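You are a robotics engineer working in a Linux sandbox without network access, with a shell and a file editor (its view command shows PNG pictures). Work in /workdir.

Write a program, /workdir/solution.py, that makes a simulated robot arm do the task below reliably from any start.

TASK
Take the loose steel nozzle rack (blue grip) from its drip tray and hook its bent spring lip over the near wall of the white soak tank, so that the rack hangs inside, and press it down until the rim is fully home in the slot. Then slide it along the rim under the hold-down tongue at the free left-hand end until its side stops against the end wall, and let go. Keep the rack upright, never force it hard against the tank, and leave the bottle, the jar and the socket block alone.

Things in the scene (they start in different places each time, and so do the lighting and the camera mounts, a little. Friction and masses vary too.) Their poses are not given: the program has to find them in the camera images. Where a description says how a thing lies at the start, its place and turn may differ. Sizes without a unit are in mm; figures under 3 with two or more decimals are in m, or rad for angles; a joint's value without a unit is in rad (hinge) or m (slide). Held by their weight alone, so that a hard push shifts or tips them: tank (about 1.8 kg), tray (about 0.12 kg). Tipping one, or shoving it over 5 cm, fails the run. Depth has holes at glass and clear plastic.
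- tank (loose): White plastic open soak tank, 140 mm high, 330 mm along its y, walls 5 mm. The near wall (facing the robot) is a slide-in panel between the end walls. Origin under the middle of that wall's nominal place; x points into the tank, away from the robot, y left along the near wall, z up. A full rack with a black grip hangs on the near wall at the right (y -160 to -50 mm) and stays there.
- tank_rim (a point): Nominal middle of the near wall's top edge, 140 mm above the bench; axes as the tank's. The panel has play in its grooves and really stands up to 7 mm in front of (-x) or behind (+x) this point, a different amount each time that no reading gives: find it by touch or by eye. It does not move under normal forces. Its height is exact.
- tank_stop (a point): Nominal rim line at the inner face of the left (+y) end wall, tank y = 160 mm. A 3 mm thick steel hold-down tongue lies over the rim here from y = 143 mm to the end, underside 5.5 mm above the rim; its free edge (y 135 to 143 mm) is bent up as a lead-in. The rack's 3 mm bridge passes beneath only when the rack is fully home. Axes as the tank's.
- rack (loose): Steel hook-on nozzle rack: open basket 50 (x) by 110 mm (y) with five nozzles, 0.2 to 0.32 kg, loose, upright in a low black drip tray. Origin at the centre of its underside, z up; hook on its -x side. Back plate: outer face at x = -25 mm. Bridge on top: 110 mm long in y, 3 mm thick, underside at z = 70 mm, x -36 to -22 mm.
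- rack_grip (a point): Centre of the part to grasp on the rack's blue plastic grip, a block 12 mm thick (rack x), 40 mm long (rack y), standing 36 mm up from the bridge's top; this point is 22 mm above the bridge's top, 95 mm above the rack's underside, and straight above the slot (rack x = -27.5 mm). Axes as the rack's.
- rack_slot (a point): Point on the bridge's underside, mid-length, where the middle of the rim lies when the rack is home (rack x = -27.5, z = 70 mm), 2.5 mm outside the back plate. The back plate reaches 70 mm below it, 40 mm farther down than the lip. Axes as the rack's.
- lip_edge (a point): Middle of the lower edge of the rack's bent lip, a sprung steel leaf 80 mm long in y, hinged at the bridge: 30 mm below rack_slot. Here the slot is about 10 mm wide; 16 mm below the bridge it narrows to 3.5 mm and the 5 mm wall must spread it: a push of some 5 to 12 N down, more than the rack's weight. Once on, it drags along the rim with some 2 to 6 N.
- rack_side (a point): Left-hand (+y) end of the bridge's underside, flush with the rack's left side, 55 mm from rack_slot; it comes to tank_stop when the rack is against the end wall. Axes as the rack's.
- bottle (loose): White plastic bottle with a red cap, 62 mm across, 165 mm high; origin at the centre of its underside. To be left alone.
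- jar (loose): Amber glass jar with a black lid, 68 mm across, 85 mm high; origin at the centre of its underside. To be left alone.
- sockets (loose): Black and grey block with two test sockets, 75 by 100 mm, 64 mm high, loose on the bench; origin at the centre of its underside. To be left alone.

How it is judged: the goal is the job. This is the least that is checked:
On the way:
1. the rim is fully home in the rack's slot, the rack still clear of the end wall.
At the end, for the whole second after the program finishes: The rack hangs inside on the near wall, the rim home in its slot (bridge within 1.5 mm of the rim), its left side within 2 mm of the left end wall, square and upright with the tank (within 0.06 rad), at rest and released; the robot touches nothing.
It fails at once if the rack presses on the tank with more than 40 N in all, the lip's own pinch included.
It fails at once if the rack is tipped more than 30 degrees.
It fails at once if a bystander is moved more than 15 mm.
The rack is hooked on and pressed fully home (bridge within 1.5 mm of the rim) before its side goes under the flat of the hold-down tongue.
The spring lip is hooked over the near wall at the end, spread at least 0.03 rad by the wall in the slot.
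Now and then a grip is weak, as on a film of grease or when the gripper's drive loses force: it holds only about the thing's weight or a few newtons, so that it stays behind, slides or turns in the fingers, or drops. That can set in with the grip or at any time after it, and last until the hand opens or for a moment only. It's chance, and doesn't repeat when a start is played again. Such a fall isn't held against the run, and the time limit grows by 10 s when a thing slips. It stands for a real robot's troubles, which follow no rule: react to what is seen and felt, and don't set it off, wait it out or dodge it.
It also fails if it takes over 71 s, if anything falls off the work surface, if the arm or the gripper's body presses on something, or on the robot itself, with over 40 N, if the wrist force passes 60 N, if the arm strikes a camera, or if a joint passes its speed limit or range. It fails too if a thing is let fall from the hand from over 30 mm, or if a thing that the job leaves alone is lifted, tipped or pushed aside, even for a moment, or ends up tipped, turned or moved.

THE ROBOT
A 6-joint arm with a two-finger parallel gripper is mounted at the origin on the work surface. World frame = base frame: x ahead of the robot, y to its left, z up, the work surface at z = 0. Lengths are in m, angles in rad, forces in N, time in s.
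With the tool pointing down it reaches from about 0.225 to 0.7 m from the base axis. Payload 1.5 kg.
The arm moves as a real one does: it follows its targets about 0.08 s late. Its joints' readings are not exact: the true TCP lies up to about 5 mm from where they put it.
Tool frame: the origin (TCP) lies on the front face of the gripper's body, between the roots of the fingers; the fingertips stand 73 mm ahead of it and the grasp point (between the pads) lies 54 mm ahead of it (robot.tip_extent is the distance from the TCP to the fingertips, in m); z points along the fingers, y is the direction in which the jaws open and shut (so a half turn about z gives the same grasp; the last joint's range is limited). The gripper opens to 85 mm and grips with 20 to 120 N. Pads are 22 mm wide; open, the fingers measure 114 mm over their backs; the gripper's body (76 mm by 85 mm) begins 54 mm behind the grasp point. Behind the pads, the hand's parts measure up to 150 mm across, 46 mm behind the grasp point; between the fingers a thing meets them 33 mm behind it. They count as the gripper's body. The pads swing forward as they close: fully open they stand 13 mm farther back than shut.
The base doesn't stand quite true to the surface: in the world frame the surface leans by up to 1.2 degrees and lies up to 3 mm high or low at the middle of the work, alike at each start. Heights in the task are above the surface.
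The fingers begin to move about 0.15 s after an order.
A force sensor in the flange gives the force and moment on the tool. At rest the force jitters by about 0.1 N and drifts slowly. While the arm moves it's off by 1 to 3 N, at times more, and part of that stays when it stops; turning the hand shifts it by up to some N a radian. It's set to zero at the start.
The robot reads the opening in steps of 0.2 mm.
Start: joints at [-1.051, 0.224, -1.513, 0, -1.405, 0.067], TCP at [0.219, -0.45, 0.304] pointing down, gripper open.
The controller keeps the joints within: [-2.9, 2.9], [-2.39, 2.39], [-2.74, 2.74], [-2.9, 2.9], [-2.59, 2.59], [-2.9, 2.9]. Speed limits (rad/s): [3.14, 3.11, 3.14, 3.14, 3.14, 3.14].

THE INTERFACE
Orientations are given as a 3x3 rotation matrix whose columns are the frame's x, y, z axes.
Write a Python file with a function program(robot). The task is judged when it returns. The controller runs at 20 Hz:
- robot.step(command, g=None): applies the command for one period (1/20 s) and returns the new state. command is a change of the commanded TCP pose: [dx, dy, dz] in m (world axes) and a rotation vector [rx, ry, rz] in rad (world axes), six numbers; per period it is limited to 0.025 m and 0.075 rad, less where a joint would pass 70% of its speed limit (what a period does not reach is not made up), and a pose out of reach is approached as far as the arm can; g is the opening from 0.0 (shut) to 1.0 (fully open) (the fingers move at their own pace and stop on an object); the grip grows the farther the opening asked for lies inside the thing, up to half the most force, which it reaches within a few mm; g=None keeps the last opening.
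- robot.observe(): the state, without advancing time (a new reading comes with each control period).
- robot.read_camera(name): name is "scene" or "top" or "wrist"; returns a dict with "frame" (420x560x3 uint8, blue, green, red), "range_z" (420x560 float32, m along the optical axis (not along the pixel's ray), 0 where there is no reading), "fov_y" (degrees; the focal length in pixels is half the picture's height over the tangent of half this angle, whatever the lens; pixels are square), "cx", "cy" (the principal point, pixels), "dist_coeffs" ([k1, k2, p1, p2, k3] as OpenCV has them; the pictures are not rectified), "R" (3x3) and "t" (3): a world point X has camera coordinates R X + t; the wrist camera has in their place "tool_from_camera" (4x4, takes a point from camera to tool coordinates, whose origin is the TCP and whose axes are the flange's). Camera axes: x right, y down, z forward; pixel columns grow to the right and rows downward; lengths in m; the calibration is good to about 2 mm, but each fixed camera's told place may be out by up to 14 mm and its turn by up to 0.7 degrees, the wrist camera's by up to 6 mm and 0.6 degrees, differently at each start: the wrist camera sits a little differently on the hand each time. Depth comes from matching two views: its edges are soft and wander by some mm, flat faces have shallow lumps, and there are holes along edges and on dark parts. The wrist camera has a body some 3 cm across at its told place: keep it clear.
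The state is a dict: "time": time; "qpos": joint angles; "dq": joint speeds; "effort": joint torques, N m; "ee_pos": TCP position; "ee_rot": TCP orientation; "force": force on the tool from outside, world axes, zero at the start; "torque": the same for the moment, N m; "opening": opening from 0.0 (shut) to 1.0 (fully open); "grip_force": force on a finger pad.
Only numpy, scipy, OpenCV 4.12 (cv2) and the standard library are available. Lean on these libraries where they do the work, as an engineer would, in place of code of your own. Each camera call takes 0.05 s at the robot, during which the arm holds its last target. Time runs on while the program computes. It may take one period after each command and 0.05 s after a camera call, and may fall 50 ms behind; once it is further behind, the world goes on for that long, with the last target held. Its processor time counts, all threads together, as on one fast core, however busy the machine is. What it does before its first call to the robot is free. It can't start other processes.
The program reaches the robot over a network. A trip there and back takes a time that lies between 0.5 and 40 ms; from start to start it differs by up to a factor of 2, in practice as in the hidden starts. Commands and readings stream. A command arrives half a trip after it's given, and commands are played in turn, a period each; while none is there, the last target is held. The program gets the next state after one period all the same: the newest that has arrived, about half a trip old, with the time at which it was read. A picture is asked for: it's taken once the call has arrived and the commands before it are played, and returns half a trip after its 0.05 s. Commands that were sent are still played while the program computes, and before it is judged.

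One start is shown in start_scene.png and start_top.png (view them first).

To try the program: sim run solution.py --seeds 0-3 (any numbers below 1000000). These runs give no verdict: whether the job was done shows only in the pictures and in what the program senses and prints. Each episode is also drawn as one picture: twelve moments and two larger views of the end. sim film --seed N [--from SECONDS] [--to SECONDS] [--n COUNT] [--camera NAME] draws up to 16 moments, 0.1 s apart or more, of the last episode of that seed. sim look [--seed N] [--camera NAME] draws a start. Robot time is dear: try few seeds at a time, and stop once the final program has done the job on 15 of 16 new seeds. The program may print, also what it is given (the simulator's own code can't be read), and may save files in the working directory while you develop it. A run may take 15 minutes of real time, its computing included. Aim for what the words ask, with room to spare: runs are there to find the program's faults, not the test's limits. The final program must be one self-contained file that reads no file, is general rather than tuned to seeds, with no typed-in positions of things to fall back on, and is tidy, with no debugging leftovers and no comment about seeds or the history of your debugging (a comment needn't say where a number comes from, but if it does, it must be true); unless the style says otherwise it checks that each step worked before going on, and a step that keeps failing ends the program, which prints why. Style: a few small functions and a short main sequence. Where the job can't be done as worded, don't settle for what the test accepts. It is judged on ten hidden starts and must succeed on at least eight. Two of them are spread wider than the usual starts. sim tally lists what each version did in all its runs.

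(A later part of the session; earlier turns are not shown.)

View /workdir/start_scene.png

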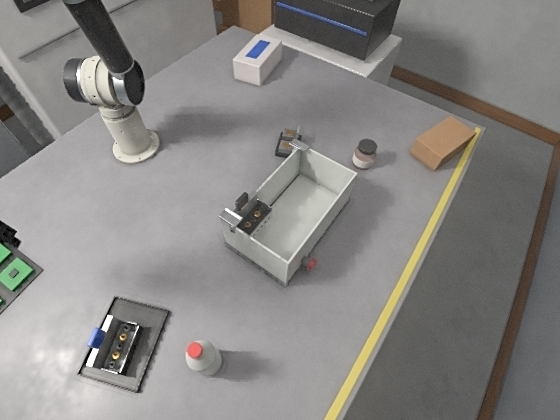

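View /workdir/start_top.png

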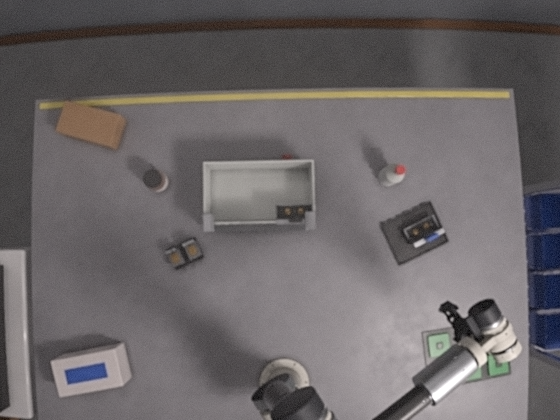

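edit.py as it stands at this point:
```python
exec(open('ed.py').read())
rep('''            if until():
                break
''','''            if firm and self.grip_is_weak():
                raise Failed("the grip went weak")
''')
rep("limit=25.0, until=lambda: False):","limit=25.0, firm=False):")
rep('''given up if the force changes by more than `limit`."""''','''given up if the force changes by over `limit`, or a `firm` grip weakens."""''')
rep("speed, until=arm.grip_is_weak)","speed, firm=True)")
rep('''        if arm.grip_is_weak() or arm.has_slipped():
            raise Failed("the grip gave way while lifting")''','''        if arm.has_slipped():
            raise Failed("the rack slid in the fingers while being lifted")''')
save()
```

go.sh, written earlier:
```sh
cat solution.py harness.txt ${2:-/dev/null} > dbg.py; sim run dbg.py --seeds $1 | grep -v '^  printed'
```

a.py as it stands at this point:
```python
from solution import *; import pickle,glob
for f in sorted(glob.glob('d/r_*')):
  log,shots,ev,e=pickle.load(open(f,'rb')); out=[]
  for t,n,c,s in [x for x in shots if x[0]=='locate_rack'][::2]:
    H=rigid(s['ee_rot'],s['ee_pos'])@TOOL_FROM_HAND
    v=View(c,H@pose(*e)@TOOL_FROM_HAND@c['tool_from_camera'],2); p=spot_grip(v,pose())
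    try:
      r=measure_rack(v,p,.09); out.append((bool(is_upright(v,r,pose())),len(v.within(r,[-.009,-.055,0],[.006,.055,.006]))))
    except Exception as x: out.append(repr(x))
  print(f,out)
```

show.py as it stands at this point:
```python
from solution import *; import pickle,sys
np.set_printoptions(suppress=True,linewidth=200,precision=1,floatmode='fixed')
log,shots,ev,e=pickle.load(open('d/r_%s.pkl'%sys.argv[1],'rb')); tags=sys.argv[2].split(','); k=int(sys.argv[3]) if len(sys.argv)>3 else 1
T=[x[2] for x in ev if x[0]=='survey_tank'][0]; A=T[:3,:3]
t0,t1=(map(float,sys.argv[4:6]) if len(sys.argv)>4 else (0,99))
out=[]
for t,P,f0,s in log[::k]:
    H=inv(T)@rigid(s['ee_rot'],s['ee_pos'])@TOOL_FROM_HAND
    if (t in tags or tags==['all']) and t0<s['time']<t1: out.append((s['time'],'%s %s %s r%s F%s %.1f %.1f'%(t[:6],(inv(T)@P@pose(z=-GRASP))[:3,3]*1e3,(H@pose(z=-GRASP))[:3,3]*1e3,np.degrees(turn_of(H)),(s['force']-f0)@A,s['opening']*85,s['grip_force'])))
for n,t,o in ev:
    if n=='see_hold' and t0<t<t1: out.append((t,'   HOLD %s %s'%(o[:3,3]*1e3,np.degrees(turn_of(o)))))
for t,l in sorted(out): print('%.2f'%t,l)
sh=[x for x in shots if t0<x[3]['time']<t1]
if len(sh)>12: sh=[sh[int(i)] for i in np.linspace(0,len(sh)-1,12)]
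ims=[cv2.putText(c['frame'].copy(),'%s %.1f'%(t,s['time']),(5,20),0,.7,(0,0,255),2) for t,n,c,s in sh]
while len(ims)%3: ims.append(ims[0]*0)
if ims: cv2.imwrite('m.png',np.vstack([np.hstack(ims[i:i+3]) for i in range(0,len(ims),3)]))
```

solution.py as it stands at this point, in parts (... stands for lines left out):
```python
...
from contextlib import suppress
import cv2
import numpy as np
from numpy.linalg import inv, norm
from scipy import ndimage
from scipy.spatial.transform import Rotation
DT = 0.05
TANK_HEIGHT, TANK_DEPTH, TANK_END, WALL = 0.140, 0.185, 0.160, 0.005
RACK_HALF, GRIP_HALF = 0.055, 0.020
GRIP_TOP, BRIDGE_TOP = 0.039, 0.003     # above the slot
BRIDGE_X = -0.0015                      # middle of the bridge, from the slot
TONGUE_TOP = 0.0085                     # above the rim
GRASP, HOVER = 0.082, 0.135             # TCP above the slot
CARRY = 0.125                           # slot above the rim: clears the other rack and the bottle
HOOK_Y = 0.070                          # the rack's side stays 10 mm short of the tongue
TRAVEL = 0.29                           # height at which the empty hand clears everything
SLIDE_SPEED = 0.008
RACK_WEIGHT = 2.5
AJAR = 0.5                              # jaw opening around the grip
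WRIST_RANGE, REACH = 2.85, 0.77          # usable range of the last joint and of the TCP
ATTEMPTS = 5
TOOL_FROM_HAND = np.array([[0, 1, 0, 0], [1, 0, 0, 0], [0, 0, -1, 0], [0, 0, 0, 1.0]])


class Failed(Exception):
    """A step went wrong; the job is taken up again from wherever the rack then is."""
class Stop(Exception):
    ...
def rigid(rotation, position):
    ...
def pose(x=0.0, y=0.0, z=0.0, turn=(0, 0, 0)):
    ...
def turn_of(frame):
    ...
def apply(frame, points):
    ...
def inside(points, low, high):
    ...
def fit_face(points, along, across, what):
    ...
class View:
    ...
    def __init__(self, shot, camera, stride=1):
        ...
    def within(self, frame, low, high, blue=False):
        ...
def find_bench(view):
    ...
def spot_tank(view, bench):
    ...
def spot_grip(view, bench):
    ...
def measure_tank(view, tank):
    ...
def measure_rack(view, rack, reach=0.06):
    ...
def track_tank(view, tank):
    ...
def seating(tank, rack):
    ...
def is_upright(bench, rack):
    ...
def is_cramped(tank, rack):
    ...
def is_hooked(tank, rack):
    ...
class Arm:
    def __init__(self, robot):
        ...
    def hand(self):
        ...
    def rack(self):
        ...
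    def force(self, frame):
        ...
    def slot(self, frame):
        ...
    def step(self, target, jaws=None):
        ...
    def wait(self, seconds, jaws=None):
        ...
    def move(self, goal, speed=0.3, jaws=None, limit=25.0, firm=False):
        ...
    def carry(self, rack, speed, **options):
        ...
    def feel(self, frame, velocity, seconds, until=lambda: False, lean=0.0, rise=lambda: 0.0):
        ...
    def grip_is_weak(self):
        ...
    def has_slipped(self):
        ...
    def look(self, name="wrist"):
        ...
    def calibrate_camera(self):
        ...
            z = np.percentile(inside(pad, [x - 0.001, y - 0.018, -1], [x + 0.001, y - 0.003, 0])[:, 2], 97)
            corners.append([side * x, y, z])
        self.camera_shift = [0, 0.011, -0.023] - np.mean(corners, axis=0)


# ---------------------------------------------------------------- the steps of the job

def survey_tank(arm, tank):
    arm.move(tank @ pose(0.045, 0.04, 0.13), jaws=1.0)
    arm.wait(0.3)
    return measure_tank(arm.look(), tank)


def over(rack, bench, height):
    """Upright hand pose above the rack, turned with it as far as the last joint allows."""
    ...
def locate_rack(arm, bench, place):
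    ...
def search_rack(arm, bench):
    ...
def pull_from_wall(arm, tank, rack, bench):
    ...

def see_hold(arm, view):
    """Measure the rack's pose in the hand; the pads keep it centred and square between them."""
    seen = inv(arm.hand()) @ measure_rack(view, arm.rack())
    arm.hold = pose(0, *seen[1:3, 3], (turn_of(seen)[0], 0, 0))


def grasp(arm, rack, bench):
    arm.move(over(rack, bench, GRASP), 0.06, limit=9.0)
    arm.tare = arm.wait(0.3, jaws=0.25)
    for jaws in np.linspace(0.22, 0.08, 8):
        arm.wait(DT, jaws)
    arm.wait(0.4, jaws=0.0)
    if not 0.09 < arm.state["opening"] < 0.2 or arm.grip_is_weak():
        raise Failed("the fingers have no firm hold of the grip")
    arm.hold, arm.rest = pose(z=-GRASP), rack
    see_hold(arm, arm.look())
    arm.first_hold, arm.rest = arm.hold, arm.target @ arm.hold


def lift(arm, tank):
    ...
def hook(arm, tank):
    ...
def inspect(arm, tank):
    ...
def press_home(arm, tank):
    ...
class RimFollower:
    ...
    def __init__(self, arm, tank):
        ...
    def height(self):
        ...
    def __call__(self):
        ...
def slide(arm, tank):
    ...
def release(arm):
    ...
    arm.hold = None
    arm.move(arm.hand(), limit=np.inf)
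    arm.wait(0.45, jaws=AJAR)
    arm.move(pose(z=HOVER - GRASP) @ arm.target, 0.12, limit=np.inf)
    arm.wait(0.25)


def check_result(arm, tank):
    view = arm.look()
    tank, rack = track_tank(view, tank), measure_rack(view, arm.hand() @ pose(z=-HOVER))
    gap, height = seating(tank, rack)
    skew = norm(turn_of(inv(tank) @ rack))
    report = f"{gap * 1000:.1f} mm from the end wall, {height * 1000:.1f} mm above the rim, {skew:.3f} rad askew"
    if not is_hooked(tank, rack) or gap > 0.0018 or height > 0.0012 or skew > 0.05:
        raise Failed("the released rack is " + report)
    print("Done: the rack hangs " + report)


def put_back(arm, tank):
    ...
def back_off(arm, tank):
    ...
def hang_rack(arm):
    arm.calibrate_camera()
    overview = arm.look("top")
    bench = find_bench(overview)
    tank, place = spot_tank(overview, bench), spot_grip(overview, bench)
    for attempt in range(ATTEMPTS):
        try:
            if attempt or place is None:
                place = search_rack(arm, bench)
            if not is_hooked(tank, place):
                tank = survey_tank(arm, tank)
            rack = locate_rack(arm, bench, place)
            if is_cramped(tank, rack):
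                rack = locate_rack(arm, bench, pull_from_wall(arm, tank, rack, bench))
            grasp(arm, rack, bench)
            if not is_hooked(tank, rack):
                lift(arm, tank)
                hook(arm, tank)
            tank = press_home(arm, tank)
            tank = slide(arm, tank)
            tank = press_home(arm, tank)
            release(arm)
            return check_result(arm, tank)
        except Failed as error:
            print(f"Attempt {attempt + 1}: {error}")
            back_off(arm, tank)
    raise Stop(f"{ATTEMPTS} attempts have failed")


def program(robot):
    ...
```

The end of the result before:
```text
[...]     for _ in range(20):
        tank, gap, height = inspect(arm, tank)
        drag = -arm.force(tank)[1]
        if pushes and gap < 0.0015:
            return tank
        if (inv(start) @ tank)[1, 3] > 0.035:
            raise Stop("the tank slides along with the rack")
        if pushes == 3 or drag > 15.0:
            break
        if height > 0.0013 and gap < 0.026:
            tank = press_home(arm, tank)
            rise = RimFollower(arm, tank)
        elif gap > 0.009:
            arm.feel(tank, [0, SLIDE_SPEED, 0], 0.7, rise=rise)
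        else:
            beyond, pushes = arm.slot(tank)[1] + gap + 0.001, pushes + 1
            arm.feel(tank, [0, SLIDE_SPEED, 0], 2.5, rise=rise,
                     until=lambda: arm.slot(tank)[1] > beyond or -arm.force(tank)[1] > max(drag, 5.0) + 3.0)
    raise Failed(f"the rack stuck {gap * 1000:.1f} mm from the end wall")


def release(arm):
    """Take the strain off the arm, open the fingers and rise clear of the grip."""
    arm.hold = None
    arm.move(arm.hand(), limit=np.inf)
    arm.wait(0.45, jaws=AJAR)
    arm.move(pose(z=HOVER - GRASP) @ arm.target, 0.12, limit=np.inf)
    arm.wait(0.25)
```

```bash
cd /workdir; cat > edit.py <<'E'
exec(open('ed.py').read())
rep("REACH = 2.85, 0.77          #","REACH = 2.85, 0.77         #")
rep("    arm.hold, arm.rest = pose(z=-GRASP), rack\n    see_hold(arm, arm.look())\n    arm.first_hold, arm.rest = arm.hold, arm.target @ arm.hold",
    "    arm.hold, arm.rest = pose(z=-GRASP), arm.target @ pose(z=-GRASP)\n    see_hold(arm, arm.look())\n    arm.first_hold, arm.rest = arm.hold, arm.target @ arm.hold")
rep("def grasp(arm, rack, bench):\n",'def grasp(arm, rack, bench):\n    """Close gently on the grip and note how the rack sits in the hand."""\n')
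rep("def survey_tank(arm, tank):\n",'def survey_tank(arm, tank):\n    """Measure the tank from just inside its near wall, where the inner faces show."""\n')
rep("def check_result(arm, tank):\n",'def check_result(arm, tank):\n    """Look at the released rack from above its grip."""\n')
save()
E
python3 edit.py; sh go.sh 30-35; cat > a.py <<'E'
from solution import *; import pickle,glob
for f in sorted(glob.glob('d/r_*')):
  log,shots,ev,e=pickle.load(open(f,'rb'))
  tp=[x for x in shots if x[1]=='top']
  if not tp: continue
  c=tp[0][2]; v=View(c,inv(rigid(c['R'],c['t']))); b=find_bench(v); p=spot_grip(v,b); T0=spot_tank(v,b)
  T=[x[2] for x in ev if x[0]=='survey_tank'][0]; r=[x[2] for x in ev if x[0]=='locate_rack'][0]
  near=v.within(p,[-.05,-.05,-.1],[.05,.05,.2],True)
  print(f,'blue all',(v.blob>0).sum(),'grip',len(near),'err',((p-r)[:3,3]*1e3).round(),'tank err',((inv(T)@T0)[:3,3]*1e3).round(),np.degrees(turn_of(inv(T)@T0)).round(1))
E
python3 a.py
```

```text
seed 30: ran (30.47 s, 0.27 s of it while the program computed)
  peaks (forces smoothed over 0.04 s; joint_speed as a share of its limit): {'wrist_N': 14.99, 'joint_speed': 0.28}
    Done: the rack hangs 0.3 mm from the end wall, 0.3 mm above the rim, 0.006 rad askew
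    key 2715 cam [-0.7  3.7  1.3] tank [442.7 -41.6 135.3] [-0.7 -0.1  2.6] rack (array([ 355.9, -395.2,   73.6]), array([-0.3, -0.2, -9.1]))
      hook min [-0.4 -0.7 -4.4] med [ 1.2  0.1 -2. ] max [ 4.5  0.9 -0.6]  press_home min [-6.7 -6.2 -1.4] med [-1.  -0.1  1.9] max [ 3.6  0.9 13.2]  slide min [-4.2 -7.8 -4.4] med [ 0.1 -5.2 -0.5] max [3.7 0.8 8. ]
      gap [34.2 34.5 34.6 30.7 23.8 20.1 20.4 19.1 14.5  9.3  3.7  0.8  1.2] 
      hgt [0.2 0.2 0.3 1.4 0.8 0.1 0.1 0.4 0.6 0.3 0.4 0.2 0.2] tank moved 22.8
seed 31: ran (49.09 s, 0.28 s of it while the program computed)
  peaks (forces smoothed over 0.04 s; joint_speed as a share of its limit): {'wrist_N': 10.48, 'joint_speed': 0.26}
    Attempt 1: the fingers have no firm hold of the grip
    Attempt 2: the fingers have no firm hold of the grip
    Done: the rack hangs 1.0 mm from the end wall, 0.3 mm above the rim, 0.014 rad askew
    key 1473 cam [-4.7 -2.7 -1. ] tank [441.5 -45.9 134.7] [-1.1 -0.8 -1.1] rack (array([493.1, 411.1,  60. ]), array([-1.5, -0.4, 14.8]))
      hook min [-0.9 -0.8 -3.3] med [ 1.1  0.  -2.1] max [ 4.   1.3 -0.6]  press_home min [-3.8 -5.  -2.5] med [-0.9 -0.1  0.6] max [3.2 2.7 9.1]  slide min [-3.7 -6.1 -5.3] med [-1.2 -3.6  0.2] max [2.7 2.7 9.7]
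      gap [33.7 34.3 34.8 29.4 26.8 26.1 21.  15.1  9.1  8.6  0.4 -0. ] 
      hgt [0.3 0.2 0.5 1.5 0.5 0.5 0.4 0.3 0.5 0.5 0.4 0.5] tank moved 19.099999999999998
seed 32: ran (27.87 s, 0.27 s of it while the program computed)
  peaks (forces smoothed over 0.04 s; joint_speed as a share of its limit): {'wrist_N': 8.92, 'joint_speed': 0.24}
    Done: the rack hangs 0.6 mm from the end wall, 0.3 mm above the rim, 0.006 rad askew
    key 5904 cam [ 0.2 -0.3 -3. ] tank [585.9  50.4 134.5] [-1.4 -0.2 -5.8] rack (array([ 421.3, -320.5,   72.8]), array([-1. , -0.3, -2.5]))
      hook min [-0.3 -0.8 -3.5] med [ 1.6  0.3 -2.2] max [ 4.2  1.2 -0.9]  press_home min [-2.4 -4.9 -1.6] med [-0.8  0.3  0.1] max [3.1 1.6 7.2]  slide min [-3.5 -4.6 -4.2] med [-0.8 -3.   0. ] max [3.9 1.7 8.3]
      gap [34.4 34.3 34.3 26.3 20.8 14.7  9.6  4.8  0.3  0.5] 
      hgt [ 0.2 -0.   0.   0.1  0.   0.2  0.1 -0.1  0.   0. ] tank moved 5.8
seed 33: ran (28.02 s, 0.26 s of it while the program computed)
  peaks (forces smoothed over 0.04 s; joint_speed as a share of its limit): {'wrist_N': 16.26, 'joint_speed': 0.26}
    Done: the rack hangs -1.0 mm from the end wall, 0.3 mm above the rim, 0.012 rad askew
    key 8403 cam [-0.7 -5.3  0.1] tank [558.4  93.2 134.3] [-1.1 -0.2 -7.7] rack (array([ 501.4, -263. ,   73. ]), array([ -0.9,  -0.5, -18.6]))
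      hook min [-0.5 -0.7 -3.7] med [ 1.5  0.  -2.3] max [ 4.7  0.6 -0.7]  press_home min [-2.3 -6.6 -1.6] med [-0.7 -0.2  0.8] max [3.4 0.8 7.8]  slide min [-6.2 -6.6 -3.3] med [-0.2 -4.   0.4] max [ 2.4  4.2 15.5]
      gap [34.1 34.3 33.5 27.2 21.6 15.6 11.2  6.   0.5  0.7] 
      hgt [0.2 0.2 0.8 0.2 0.2 0.2 0.1 0.4 0.1 0.6] tank moved 7.0
seed 34: ran (28.69 s, 0.17 s of it while the program computed)
  peaks (forces smoothed over 0.04 s; joint_speed as a share of its limit): {'wrist_N': 10.91, 'joint_speed': 0.25}
    Done: the rack hangs 0.9 mm from the end wall, 0.9 mm above the rim, 0.010 rad askew
    key 2239 cam [ 2.2  3.8 -1.8] tank [462.2 -11.6 134.4] [-0.9 -0.6  4.3] rack (array([480.7, 322.3,  61.4]), array([-1.2, -0.6, 10.2]))
      hook min [-0.3 -1.  -3.7] med [ 1.7  0.5 -2. ] max [ 4.4  1.3 -0.2]  press_home min [-2.1 -4.3 -1.9] med [-0.7  0.8  1.8] max [3.1 2.4 9.7]  slide min [-5.1 -6.4 -5.3] med [ 0.  -3.8 -0.6] max [3.7 2.8 7.7]
      gap [34.7 34.6 34.7 28.  24.2 24.3 23.9 19.4 12.6  7.8  1.4  0.6] 
      hgt [0.5 0.6 0.8 1.4 0.5 0.7 0.6 0.6 0.9 0.6 0.6 0.4] tank moved 20.400000000000002
seed 35: ran (26.82 s, 0.22 s of it while the program computed)
  peaks (forces smoothed over 0.04 s; joint_speed as a share of its limit): {'wrist_N': 8.37, 'joint_speed': 0.3}
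    Done: the rack hangs -0.2 mm from the end wall, 0.1 mm above the rim, 0.008 rad askew
    key 5465 cam [-1.7  4.1  3.4] tank [455.5 -93.1 136.1] [-1.1 -0.2 13.1] rack (array([487.6, 272.7,  62.4]), array([-1.4, -0. ,  5.6]))
      hook min [-0.3 -0.8 -3.4] med [ 1.6  0.2 -2.5] max [ 4.6  0.8 -0.5]  press_home min [-2.2 -6.1 -1.5] med [-0.3  0.5  1.7] max [3.2 3.5 8.2]  slide min [-3.5 -6.1 -4.9] med [ 0.3 -4.9 -0.7] max [2.6 3.4 8.1]
      gap [35.3 35.3 33.7 25.8 20.7 14.9  9.5  4.   0.6  0.8] 
      hgt [0.2 0.2 0.4 0.3 0.1 0.4 0.5 0.4 0.3 0.2] tank moved 5.2
seed 30 drawn, picture: /workdir/pics/film_43_30.png
seed 31 drawn, picture: /workdir/pics/film_43_31.png
seed 32 drawn, picture: /workdir/pics/film_43_32.png
seed 33 drawn, picture: /workdir/pics/film_43_33.png
seed 34 drawn, picture: /workdir/pics/film_43_34.png
seed 35 drawn, picture: /workdir/pics/film_43_35.png
6 run
d/r_0252.pkl blue all 6096 grip 136 err [ 17.  -0. -43.] tank err [ 7. 14. 15.] [ 0.6  0.  -0.3]
d/r_0706.pkl blue all 4542 grip 114 err [ -7.  -7. -32.] tank err [-9.  3.  4.] [-0.1 -0.  -0.3]
d/r_1473.pkl blue all 6611 grip 119 err [ 20.   8. -23.] tank err [17.  6.  4.] [ 0.4 -0.   1.1]
d/r_1510.pkl blue all 5037 grip 112 err [ 10.  -4. -42.] tank err [ 9. 10.  9.] [ 0.4  0.  -0.3]
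d/r_1664.pkl blue all 5408 grip 77 err [ -5.   7. -28.] tank err [-8. -1.  5.] [ 0.2 -0.   1.4]
d/r_1837.pkl blue all 5408 grip 77 err [ -6.   6. -28.] tank err [-8. -1.  5.] [-0.   0.   1.4]
d/r_2239.pkl blue all 5851 grip 117 err [ -3.  -7. -36.] tank err [ -4. -12.   5.] [-0.6  0.   1.7]
d/r_2715.pkl blue all 4302 grip 91 err [ -4. -16. -46.] tank err [-13.  -9.  -7.] [-0.4  0.   1.4]
d/r_2878.pkl blue all 4450 grip 134 err [  3. -21. -37.] tank err [ 6. -7. 12.] [-0.3 -0.  -0.3]
d/r_3000.pkl blue all 4450 grip 134 err [  3. -21. -38.] tank err [ 6. -7. 12.] [-0.4 -0.  -0.4]
d/r_3713.pkl blue all 5223 grip 127 err [-10.  28. -39.] tank err [-2. 24. -3.] [ 1.   0.  -0.9]
d/r_3815.pkl blue all 5223 grip 127 err [-10.  29. -39.] tank err [-2. 24. -3.] [ 0.8  0.  -0.9]
d/r_4406.pkl blue all 5095 grip 86 err [ -7.  -8. -37.] tank err [-4. -3. -9.] [-0.3  0.   1.8]
d/r_5465.pkl blue all 4227 grip 119 err [  2.  11. -36.] tank err [ 7.  1. 15.] [ 0.4  0.  -1.1]
d/r_5904.pkl blue all 4901 grip 140 err [  1.  11. -61.] tank err [-4. 24.  8.] [ 0.9 -0.   1.8]
d/r_6111.pkl blue all 6229 grip 78 err [ -2. -16. -22.] tank err [-6. -4.  9.] [ 0.1 -0.   0.2]
d/r_6597.pkl blue all 3638 grip 114 err [ -0.   4. -25.] tank err [-3. -4. 12.] [-0.2 -0.  -0.6]
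d/r_6688.pkl blue all 3638 grip 114 err [ -0.   4. -25.] tank err [-3. -4. 12.] [ 0.1  0.  -0.6]
d/r_6898.pkl blue all 6218 grip 84 err [ 10.  16. -30.] tank err [8. 3. 7.] [ 0.3 -0.   2.2]
d/r_7012.pkl blue all 6218 grip 84 err [ 10.  16. -30.] tank err [7. 3. 6.] [ 0.4 -0.   2.2]
d/r_7148.pkl blue all 6218 grip 84 err [ 10.  16. -30.] tank err [7. 3. 7.] [ 0.4 -0.   2.1]
d/r_7236.pkl blue all 4686 grip 115 err [ -6.   7. -38.] tank err [-8. 21. -3.] [-0.  -0.  -0.4]
d/r_7289.pkl blue all 6530 grip 137 err [  2.   4. -31.] tank err [ 2. 10.  7.] [ 0.7 -0.   0. ]
d/r_7324.pkl blue all 4686 grip 115 err [ -7.   7. -38.] tank err [-8. 21. -4.] [ 0.3  0.  -0.4]
d/r_8394.pkl blue all 4671 grip 113 err [ -3.   2. -54.] tank err [ -9.  10. -10.] [ 0.6  0.  -0.1]
d/r_8403.pkl blue all 4448 grip 118 err [  0.  -5. -26.] tank err [-4.  9.  7.] [-0.  -0.  -0.3]
d/r_8652.pkl blue all 4671 grip 113 err [ -4.   3. -54.] tank err [ -9.  10. -11.] [ 0.6  0.  -0.3]
d/r_8780.pkl blue all 5424 grip 112 err [ -2.  -3. -29.] tank err [6. 6. 1.] [ 0.   0.  -1.5]
d/r_8945.pkl blue all 5936 grip 120 err [  3.   1. -31.] tank err [ 3. -1.  3.] [ 0.6  0.  -0.8]
d/r_9009.pkl blue all 5015 grip 96 err [ 17.  19. -39.] tank err [16.  1.  6.] [-0.3  0.   0.2]
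d/r_9598.pkl blue all 4167 grip 128 err [  4.   5. -47.] tank err [9. 3. 3.] [ 0.3  0.  -0.2]
d/r_9609.pkl blue all 4167 grip 128 err [  4.   5. -47.] tank err [9. 3. 3.] [ 0.4  0.  -0.3]
d/r_9620.pkl blue all 4167 grip 128 err [  4.   6. -47.] tank err [9. 3. 3.] [ 0.5  0.  -0.3]
d/r_9678.pkl blue all 6308 grip 127 err [ -5.  -4. -35.] tank err [ 0. -6. 14.] [-0.1 -0.  -0.7]
```

```bash
cd /workdir; sed -i "s|'%s %s %s r%s F%s %.1f %.1f'%(|'%s %s %s r%s F%s %.1f %.1f Tz %.0f'%(|; s|s\['grip_force'\])))|s['grip_force'],s['torque'][2]*100)))|" show.py; cat >> show.py <<'E'
print([(round(t,1),round((inv(T)@o[0]@pose(y=.16))[1,3]*1e3-160,1),round(np.degrees(turn_of(inv(T)@o[0])[2]),1)) for n,t,o in ev if n=='inspect'])
E
python3 show.py 2239 slide,press_home 3 16.5 28 | grep -v HOLD| sed 's/np.float64//g'; python3 show.py 2715 slide,press_home 3 17 28 | grep -v HOLD | sed 's/np.float64//g'
```

```text
16.61 press_ [-1.1 69.4  1.5] [-0.8 69.3  2.4] r[-0.3 -0.0  0.0] F[-1.2  1.2  1.9] 11.2 59.2 Tz -10
16.76 press_ [-1.2 69.4  0.9] [-0.8 69.3  2.1] r[-0.3 -0.1  0.0] F[-0.6  0.9  2.1] 11.2 59.2 Tz -11
16.91 press_ [-1.2 69.4  0.3] [-0.9 69.2  1.5] r[-0.3 -0.1  0.0] F[0.3 1.5 2.1] 11.2 59.2 Tz -12
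17.06 press_ [-1.2 69.4 -0.3] [-0.9 69.2  0.7] r[-0.3 -0.0  0.0] F[0.6 1.1 3.9] 11.2 59.4 Tz -12
17.21 press_ [-1.2 69.4  0.6] [-0.8 69.3  0.6] r[-0.3 -0.0  0.0] F[-1.0  2.4  7.5] 11.2 60.0 Tz -10
17.51 slide [-1.2 70.2  1.8] [-0.8 69.3  0.6] r[-0.3 -0.0  0.5] F[-0.2  2.7  7.2] 11.2 60.2 Tz -50
17.66 slide [-1.3 71.4  2.5] [-0.8 69.3  0.6] r[-0.3 -0.0  0.5] F[-0.5  2.6  7.2] 11.2 60.2 Tz -50
17.81 slide [-1.3 72.6  3.1] [-0.8 69.3  0.6] r[-0.3 -0.0  0.5] F[-0.5  2.4  6.8] 11.2 60.1 Tz -43
17.96 slide [-1.3 73.8  3.7] [-0.8 69.3  0.6] r[-0.3 -0.0  0.4] F[ 0.8 -1.8  3.2] 11.2 59.7 Tz -38
18.11 slide [-1.1 75.0  3.0] [-1.8 70.4  0.6] r[-0.4  0.1  0.5] F[ 2.3 -3.8 -1.7] 11.2 58.9 Tz -38
18.33 slide [-1.0 75.8  2.5] [-2.7 72.8  0.9] r[-0.4  0.3  0.7] F[ 0.6 -3.0 -4.8] 11.2 58.4 Tz -40
18.48 slide [-1.0 77.0  1.3] [-2.5 74.9  1.5] r[-0.2  0.3  0.8] F[-2.1 -2.9 -2.5] 11.2 58.7 Tz -39
18.63 slide [-1.2 78.2  0.3] [-2.5 76.4  1.5] r[-0.2  0.3  0.9] F[ 0.0 -3.7 -2.3] 11.2 58.8 Tz -48
18.78 slide [-1.2 79.4 -0.4] [-2.4 78.3  1.4] r[-0.1  0.2  0.9] F[-3.6 -2.4 -2.3] 11.2 58.8 Tz -36
18.93 slide [-1.7 80.6 -1.2] [-1.3 80.0  1.4] r[-0.0 -0.0  0.8] F[-3.9 -1.9 -2.6] 11.2 58.8 Tz -38
19.17 slide [-2.0 81.4 -1.8] [-0.3 81.8  1.4] r[-0.0 -0.2  0.7] F[-3.9 -3.1 -2.1] 11.2 58.8 Tz -38
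19.32 slide [-2.4 82.6 -0.8] [-0.3 83.0  0.6] r[-0.1 -0.2  0.7] F[-3.5 -1.6  6.4] 11.2 60.1 Tz -45
19.47 slide [-2.6 83.8 -0.7] [-0.4 83.4  0.5] r[-0.2 -0.3  0.8] F[-0.9 -4.2  1.8] 11.2 59.6 Tz -48
19.62 slide [-2.7 85.0  0.0] [-0.5 83.7  0.5] r[-0.3 -0.3  0.7] F[ 0.3 -6.0  3.9] 11.2 59.9 Tz -55
19.77 slide [-2.6 86.2  0.2] [-0.5 84.8  0.5] r[-0.3 -0.3  0.7] F[ 1.2 -5.4  2.0] 11.2 59.7 Tz -58
19.99 slide [-2.5 87.4  0.3] [-0.7 86.1  0.5] r[-0.3 -0.3  0.7] F[ 0.5 -5.1  1.2] 11.2 59.7 Tz -58
20.14 slide [-2.5 88.6  0.4] [-0.8 87.3  0.5] r[-0.3 -0.3  0.7] F[ 0.2 -5.4  0.7] 11.2 59.7 Tz -59
20.29 slide [-2.5 89.8  0.4] [-0.9 88.6  0.5] r[-0.3 -0.3  0.7] F[ 0.5 -4.7 -0.6] 11.2 59.6 Tz -58
20.44 slide [-2.5 91.0  0.3] [-1.0 89.8  0.5] r[-0.3 -0.3  0.8] F[ 0.4 -4.7 -1.5] 11.2 59.5 Tz -57
20.68 slide [-2.5 91.8  0.2] [-1.2 91.6  0.6] r[-0.3 -0.3  0.8] F[ 0.2 -4.3 -2.5] 11.2 59.3 Tz -57
20.82 slide [-2.4 93.0 -0.1] [-1.6 91.9  0.5] r[-0.2 -0.2  0.8] F[ 1.7 -3.8 -1.3] 11.2 59.2 Tz -54
20.98 slide [-2.2 94.2  0.8] [-1.8 92.1  0.5] r[-0.2 -0.1  0.8] F[ 3.7 -6.4  7.7] 11.2 60.6 Tz -57
21.12 slide [-1.8 95.4  0.7] [-2.8 93.2  0.5] r[-0.2  0.1  0.9] F[ 1.3 -3.9  2.2] 11.2 59.6 Tz -48
21.27 slide [-1.7 96.6  1.4] [-2.9 94.1  0.5] r[-0.2  0.1  0.9] F[ 1.2 -6.0  1.6] 11.2 59.7 Tz -51
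21.50 slide [-1.7 97.8  1.5] [-3.1 95.7  0.5] r[-0.3  0.2  0.9] F[-0.0 -5.7  2.5] 11.2 59.8 Tz -53
21.65 slide [-1.6 99.0  1.4] [-3.1 96.5  0.5] r[-0.3  0.2  0.9] F[ 1.5 -4.5 -1.5] 11.2 59.3 Tz -55
21.80 slide [ -1.6 100.2   1.8] [-3.1 97.7  0.5] r[-0.3  0.2  0.9] F[ 0.3 -5.3  2.5] 11.2 59.8 Tz -49
21.95 slide [ -1.5 101.4   1.3] [-3.2 98.9  0.5] r[-0.3  0.2  0.9] F[ 1.3 -4.6 -0.7] 11.2 59.2 Tz -54
22.10 slide [ -1.5 102.6   1.8] [ -3.1 100.1   0.5] r[-0.3  0.2  0.9] F[-0.7 -4.7  0.7] 11.2 59.5 Tz -48
22.32 slide [ -1.5 103.8   1.5] [ -3.2 101.5   0.5] r[-0.3  0.2  0.9] F[ 0.5 -4.7 -0.3] 11.2 59.3 Tz -53
22.48 slide [ -1.5 105.0   1.8] [ -3.1 102.5   0.5] r[-0.3  0.2  0.9] F[ 0.7 -5.2 -0.8] 11.2 59.4 Tz -51
22.62 slide [ -1.4 106.2   1.5] [ -3.1 104.3   0.6] r[-0.2  0.2  0.9] F[ 0.4 -3.9 -1.9] 11.2 59.1 Tz -47
22.77 slide [ -1.4 107.4   1.2] [ -3.0 106.4   0.8] r[-0.1  0.2  0.8] F[-1.7 -3.2 -2.4] 11.2 58.8 Tz -40
22.93 slide [ -1.7 108.6   0.8] [ -2.9 107.8   0.9] r[-0.1  0.2  0.8] F[-3.0 -2.7 -2.4] 11.2 58.8 Tz -36
23.15 slide [ -2.0 109.8   0.3] [ -3.0 109.0   1.0] r[-0.1  0.2  0.8] F[-2.9 -2.8 -2.7] 11.2 58.8 Tz -36
23.30 slide [ -2.3 111.0  -0.2] [ -3.1 110.0   1.1] r[-0.1  0.2  0.8] F[-0.8 -3.2 -2.7] 11.2 58.9 Tz -42
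23.45 slide [ -2.6 112.2  -0.5] [ -2.9 111.5   0.8] r[-0.1  0.1  0.8] F[-5.0 -2.4 -1.5] 11.2 58.9 Tz -32
23.60 slide [ -3.0 113.4  -0.2] [ -2.4 112.8   0.7] r[-0.0  0.0  0.8] F[-2.8 -3.4 -1.0] 11.2 59.1 Tz -38
23.82 slide [ -3.3 114.6  -0.3] [ -2.4 114.5   0.7] r[-0.0 -0.0  0.8] F[-3.0 -3.2 -1.4] 11.2 59.1 Tz -37
23.98 slide [ -3.6 115.8  -0.5] [ -2.4 115.4   0.7] r[-0.0 -0.0  0.8] F[-2.9 -3.1 -2.1] 11.2 59.1 Tz -36
24.12 slide [ -3.9 117.0  -0.6] [ -2.4 116.7   0.8] r[-0.0 -0.1  0.8] F[-3.3 -3.1 -1.8] 11.2 59.1 Tz -35
24.27 slide [ -4.2 118.2  -0.4] [ -2.5 117.9   0.6] r[-0.0 -0.1  0.8] F[-1.9 -4.1  3.3] 11.2 59.7 Tz -40
24.43 slide [ -4.3 119.4   0.3] [ -2.6 118.8   0.5] r[-0.0 -0.1  0.7] F[-0.4 -5.3  3.1] 11.2 59.7 Tz -46
24.57 slide [ -4.3 120.6   0.3] [ -2.7 119.7   0.5] r[-0.0 -0.1  0.7] F[ 1.3 -4.8  0.8] 11.2 59.4 Tz -52
24.73 slide [ -4.2 121.8   0.3] [ -2.9 120.9   0.6] r[-0.0 -0.1  0.7] F[ 0.4 -5.1 -0.3] 11.2 59.4 Tz -51
24.88 slide [ -4.1 123.0   0.2] [ -3.1 122.1   0.6] r[-0.0 -0.1  0.7] F[ 0.9 -4.6 -0.6] 11.2 59.4 Tz -53
25.02 slide [ -4.0 124.2   0.0] [ -3.4 123.3   0.6] r[-0.0 -0.1  0.7] F[ 0.8 -4.5 -1.5] 11.2 59.2 Tz -55
25.32 press_ [ -3.9 124.2  -0.6] [ -3.5 124.3   0.6] r[-0.0 -0.1  0.8] F[ 1.3 -4.2 -1.5] 11.2 59.2 Tz -55
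25.48 press_ [ -3.8 124.2   0.5] [ -3.5 124.3   0.5] r[-0.0 -0.1  0.8] F[-1.1 -3.0  9.7] 11.2 60.7 Tz -56
[(17.3, (-0.6), (-0.0)), (17.4, (-0.7), (0.3)), (18.2, (1.7), (0.2)), (19.1, (4.4), (-0.1)), (19.8, (5.1), (-0.2)), (20.7, (11.0), (-0.2)), (21.4, (14.8), (0.2)), (22.2, (16.0), (0.1)), (23.0, (16.3), (0.1)), (23.8, (17.4), (-0.2)), (25.1, (20.6), (0.0)), (25.6, (20.4), (0.2))]
17.10 press_ [ 1.0 70.4  3.2] [ 0.9 70.6  5.4] r[-0.6  0.0  0.1] F[-1.0  0.5  1.6] 11.2 59.2 Tz 7
17.25 press_ [ 0.9 70.4  1.9] [ 0.9 70.4  2.9] r[-0.6  0.0  0.0] F[-0.9  0.3  1.4] 11.2 59.2 Tz 10
17.40 press_ [ 0.7 70.4  1.3] [ 0.9 70.4  2.2] r[-0.6  0.0  0.0] F[-1.3  0.7  1.9] 11.2 59.2 Tz 11
17.55 press_ [ 0.6 70.4  0.7] [ 0.9 70.3  1.8] r[-0.6 -0.0  0.0] F[-1.1  0.2  1.7] 11.2 59.2 Tz 11
17.70 press_ [ 0.5 70.4  0.1] [ 0.8 70.3  1.4] r[-0.6 -0.1 -0.0] F[-0.5 -0.3  2.3] 11.2 59.2 Tz 13
17.85 press_ [ 0.5 70.4 -0.5] [ 0.8 70.4  0.5] r[-0.6 -0.0 -0.0] F[-0.2 -0.2  1.7] 11.2 59.2 Tz 12
18.00 press_ [ 0.5 70.4 -1.1] [ 0.8 70.4 -0.1] r[-0.6 -0.0 -0.0] F[ 0.7 -0.2  2.6] 11.2 59.2 Tz 13
18.15 press_ [ 0.5 70.4 -0.2] [ 0.8 70.4 -0.2] r[-0.6 -0.0  0.0] F[0.1 0.3 7.8] 11.2 59.9 Tz 11
18.45 slide [ 0.5 71.2  1.0] [ 0.9 70.4 -0.2] r[-0.6 -0.0  0.5] F[-0.4  0.4  7.4] 11.2 60.3 Tz -33
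18.60 slide [ 0.5 72.4  1.7] [ 0.9 70.4 -0.2] r[-0.6 -0.0  0.5] F[-0.4  0.6  7.4] 11.2 60.3 Tz -33
18.75 slide [ 0.4 73.6  2.5] [ 0.9 70.4 -0.2] r[-0.6 -0.0  0.4] F[-0.6  0.7  7.8] 11.2 60.2 Tz -25
18.90 slide [ 0.4 74.8  3.0] [ 0.8 70.4 -0.2] r[-0.6 -0.0  0.3] F[ 1.2 -3.1  3.7] 11.2 59.7 Tz -20
19.05 slide [ 0.7 76.0  2.7] [ 0.1 71.4 -0.2] r[-0.7  0.1  0.4] F[ 1.8 -5.9  1.1] 11.2 59.2 Tz -20
19.28 slide [ 0.8 77.2  2.9] [-0.2 72.5 -0.2] r[-0.7  0.1  0.4] F[ 1.7 -6.7  1.5] 11.2 59.3 Tz -22
19.43 slide [ 1.0 78.4  3.1] [-0.4 73.6 -0.2] r[-0.7  0.2  0.4] F[ 1.3 -6.1  0.8] 11.2 59.3 Tz -26
19.58 slide [ 1.2 79.6  3.3] [-0.6 74.8 -0.1] r[-0.7  0.2  0.4] F[ 1.6 -5.8  1.9] 11.2 59.3 Tz -29
19.73 slide [ 1.4 80.8  2.8] [-0.6 76.1  0.0] r[-0.7  0.2  0.4] F[ 1.7 -4.6 -3.2] 11.2 58.8 Tz -29
19.96 slide [ 1.4 82.0  0.6] [-0.2 79.6  1.5] r[-0.7  0.2  0.7] F[-3.1 -3.2 -3.6] 11.2 58.7 Tz -27
20.11 slide [ 1.1 83.2 -0.5] [-0.3 81.1  0.8] r[-0.7  0.3  0.8] F[-1.3 -4.1  0.2] 11.2 59.2 Tz -36
20.26 slide [ 0.9 84.4 -0.4] [-0.1 82.6  0.4] r[-0.7  0.2  0.8] F[-3.5 -3.5 -2.2] 11.2 58.9 Tz -29
20.41 slide [ 0.5 85.6 -1.0] [ 0.5 84.3  0.3] r[-0.7  0.1  0.8] F[-3.4 -3.7 -2.8] 11.2 58.8 Tz -30
20.56 slide [ 0.1 86.8 -1.5] [ 1.2 85.9  0.3] r[-0.6 -0.0  0.8] F[-4.1 -3.4 -2.6] 11.2 58.8 Tz -32
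20.78 slide [-0.2 88.0 -1.4] [ 1.7 87.4 -0.2] r[-0.6 -0.2  0.8] F[-1.1 -3.6  0.1] 11.2 59.3 Tz -39
20.93 slide [-0.2 89.2 -0.8] [ 1.6 88.1 -0.3] r[-0.6 -0.2  0.8] F[-0.1 -6.6  2.6] 11.2 59.8 Tz -43
21.08 slide [-0.2 90.4 -0.6] [ 1.5 89.2 -0.3] r[-0.6 -0.2  0.7] F[ 0.9 -6.2  0.9] 11.2 59.6 Tz -47
21.23 slide [-0.1 91.6 -0.6] [ 1.5 90.4 -0.3] r[-0.6 -0.2  0.7] F[ 1.6 -6.5  0.5] 11.2 59.6 Tz -48
21.38 slide [ 0.0 92.8 -0.5] [ 1.4 91.6 -0.3] r[-0.6 -0.2  0.7] F[ 0.6 -6.2  0.0] 11.2 59.5 Tz -45
21.62 slide [ 0.1 94.0 -0.6] [ 1.3 92.8 -0.3] r[-0.6 -0.2  0.7] F[ 0.3 -6.0 -0.7] 11.2 59.5 Tz -46
21.77 slide [ 0.1 95.2 -0.8] [ 1.2 94.0 -0.3] r[-0.6 -0.2  0.7] F[ 0.8 -5.4 -1.5] 11.2 59.5 Tz -45
21.92 slide [ 0.2 96.4 -0.9] [ 1.1 95.2 -0.3] r[-0.6 -0.2  0.8] F[ 0.6 -5.4 -2.3] 11.2 59.4 Tz -46
22.07 slide [ 0.3 97.6 -1.2] [ 1.0 96.5 -0.3] r[-0.6 -0.2  0.8] F[ 0.3 -4.8 -2.3] 11.2 59.3 Tz -48
22.29 slide [ 0.3 98.8 -0.1] [ 0.9 97.9 -0.4] r[-0.6 -0.2  0.8] F[ 0.5 -7.4  5.9] 11.2 60.3 Tz -47
22.44 slide [  0.4 100.0   0.5] [ 0.8 98.6 -0.4] r[-0.6 -0.2  0.8] F[ 0.5 -7.6  5.3] 11.2 60.3 Tz -45
22.59 slide [  0.5 101.2   0.8] [ 0.7 99.9 -0.4] r[-0.6 -0.2  0.8] F[ 0.8 -6.1  0.2] 11.2 59.7 Tz -46
22.74 slide [  0.5 102.4   0.3] [  0.4 101.2  -0.4] r[-0.6 -0.2  0.8] F[-0.2 -5.6 -0.7] 11.2 59.5 Tz -45
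22.89 slide [  0.5 103.6   0.8] [  0.5 102.3  -0.4] r[-0.6 -0.1  0.8] F[-0.2 -6.1  1.7] 11.2 59.7 Tz -43
23.12 slide [  0.6 104.8   0.4] [  0.1 103.9  -0.3] r[-0.6 -0.1  0.8] F[ 0.8 -4.3 -2.9] 11.2 59.0 Tz -47
23.27 slide [  0.6 106.0   0.1] [  0.1 105.0  -0.2] r[-0.6  0.0  0.8] F[-0.5 -4.7 -2.9] 11.2 59.0 Tz -41
23.42 slide [  0.6 107.2  -0.1] [  0.1 106.3  -0.1] r[-0.6  0.1  0.8] F[-0.9 -4.8 -2.7] 11.2 58.9 Tz -38
23.57 slide [  0.4 108.4  -0.4] [  0.2 107.7   0.1] r[-0.6  0.1  0.8] F[-1.7 -4.5 -2.8] 11.2 59.0 Tz -38
23.72 slide [  0.3 109.6  -0.6] [  0.1 108.8   0.0] r[-0.6  0.1  0.8] F[-0.2 -4.8 -2.4] 11.2 59.0 Tz -42
23.95 slide [  0.3 110.8  -0.8] [  0.1 110.0  -0.0] r[-0.6  0.1  0.8] F[ 0.3 -4.9 -2.3] 11.2 59.1 Tz -43
24.10 slide [  0.3 112.0  -1.0] [  0.0 111.1  -0.2] r[-0.6  0.1  0.8] F[ 0.6 -5.1 -2.5] 11.2 59.1 Tz -47
24.25 slide [  0.4 113.2  -1.1] [  0.0 112.3  -0.3] r[-0.6  0.1  0.8] F[ 1.0 -4.9 -2.4] 11.2 59.2 Tz -50
24.40 slide [  0.5 114.4  -1.0] [  0.0 113.5  -0.4] r[-0.6  0.1  0.8] F[-0.3 -5.7 -0.5] 11.2 59.4 Tz -43
24.62 slide [  0.5 115.6  -1.1] [  0.1 115.2  -0.4] r[-0.6  0.1  0.8] F[ 0.5 -4.8 -1.2] 11.2 59.4 Tz -45
24.77 slide [  0.5 116.8  -1.0] [  0.1 115.9  -0.5] r[-0.6  0.1  0.8] F[-0.4 -5.3 -0.1] 11.2 59.4 Tz -43
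24.93 slide [  0.5 118.0  -1.0] [  0.1 117.1  -0.5] r[-0.6  0.1  0.8] F[ 0.4 -5.1 -0.5] 11.2 59.4 Tz -42
25.07 slide [  0.6 119.2  -1.0] [  0.1 118.4  -0.5] r[-0.6  0.1  0.8] F[ 0.1 -5.6 -0.5] 11.2 59.4 Tz -41
25.23 slide [  0.6 120.4  -1.0] [  0.2 119.6  -0.5] r[-0.6  0.1  0.8] F[-0.7 -5.1 -0.2] 11.2 59.4 Tz -39
25.45 slide [  0.5 121.6  -1.0] [  0.2 120.9  -0.5] r[-0.6  0.1  0.8] F[-0.7 -4.9 -0.4] 11.2 59.4 Tz -41
25.60 slide [  0.4 122.8  -1.0] [  0.2 122.0  -0.5] r[-0.6  0.1  0.8] F[-1.3 -5.2  0.3] 11.2 59.4 Tz -39
25.75 slide [  0.3 124.0  -1.0] [  0.2 123.2  -0.5] r[-0.6  0.0  0.8] F[-0.2 -5.8 -0.9] 11.2 59.4 Tz -46
25.90 slide [  0.3 125.2  -1.0] [  0.4 124.4  -0.5] r[-0.6  0.0  0.8] F[-0.3 -5.2 -1.0] 11.2 59.4 Tz -51
26.05 slide [  0.2 126.4  -1.1] [  0.4 125.6  -0.5] r[-0.6 -0.0  0.8] F[-0.7 -5.7 -0.8] 11.2 59.5 Tz -51
26.35 press_ [  0.2 126.4  -1.7] [  0.4 126.5  -0.5] r[-0.6 -0.0  0.8] F[-0.5 -6.0 -0.9] 11.2 59.5 Tz -51
26.50 press_ [  0.1 126.4  -2.3] [  0.5 126.5  -0.5] r[-0.6 -0.0  0.8] F[-1.8 -5.9  0.6] 11.2 59.6 Tz -50
26.65 press_ [ -0.2 126.4  -2.9] [  0.5 126.5  -0.5] r[-0.6 -0.0  0.8] F[-4.1 -5.8  1.8] 11.2 59.8 Tz -49
26.80 press_ [ -0.6 126.4  -3.5] [  0.7 126.6  -0.5] r[-0.5 -0.1  0.8] F[-5.0 -4.1  2.7] 11.2 59.8 Tz -51
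26.95 press_ [ -1.1 126.4  -4.1] [  1.1 127.0  -0.5] r[-0.5 -0.2  0.8] F[-5.3 -4.6  2.3] 11.2 59.9 Tz -54
27.10 press_ [ -1.7 126.4  -4.7] [  1.4 127.3  -0.6] r[-0.5 -0.2  0.8] F[-5.9 -4.4  4.5] 11.2 60.2 Tz -58
[(18.2, (-0.7), (-0.1)), (18.4, (-0.7), (0.1)), (19.1, (1.0), (-0.2)), (19.9, (4.2), (-0.1)), (20.7, (5.2), (-0.4)), (21.5, (6.8), (-0.3)), (22.2, (12.4), (-0.5)), (23.0, (16.7), (-0.4)), (23.8, (18.2), (-0.5)), (24.6, (18.7), (-0.5)), (25.4, (18.5), (-0.4)), (26.1, (21.5), (-0.4)), (27.3, (22.7), (-0.7))]
```

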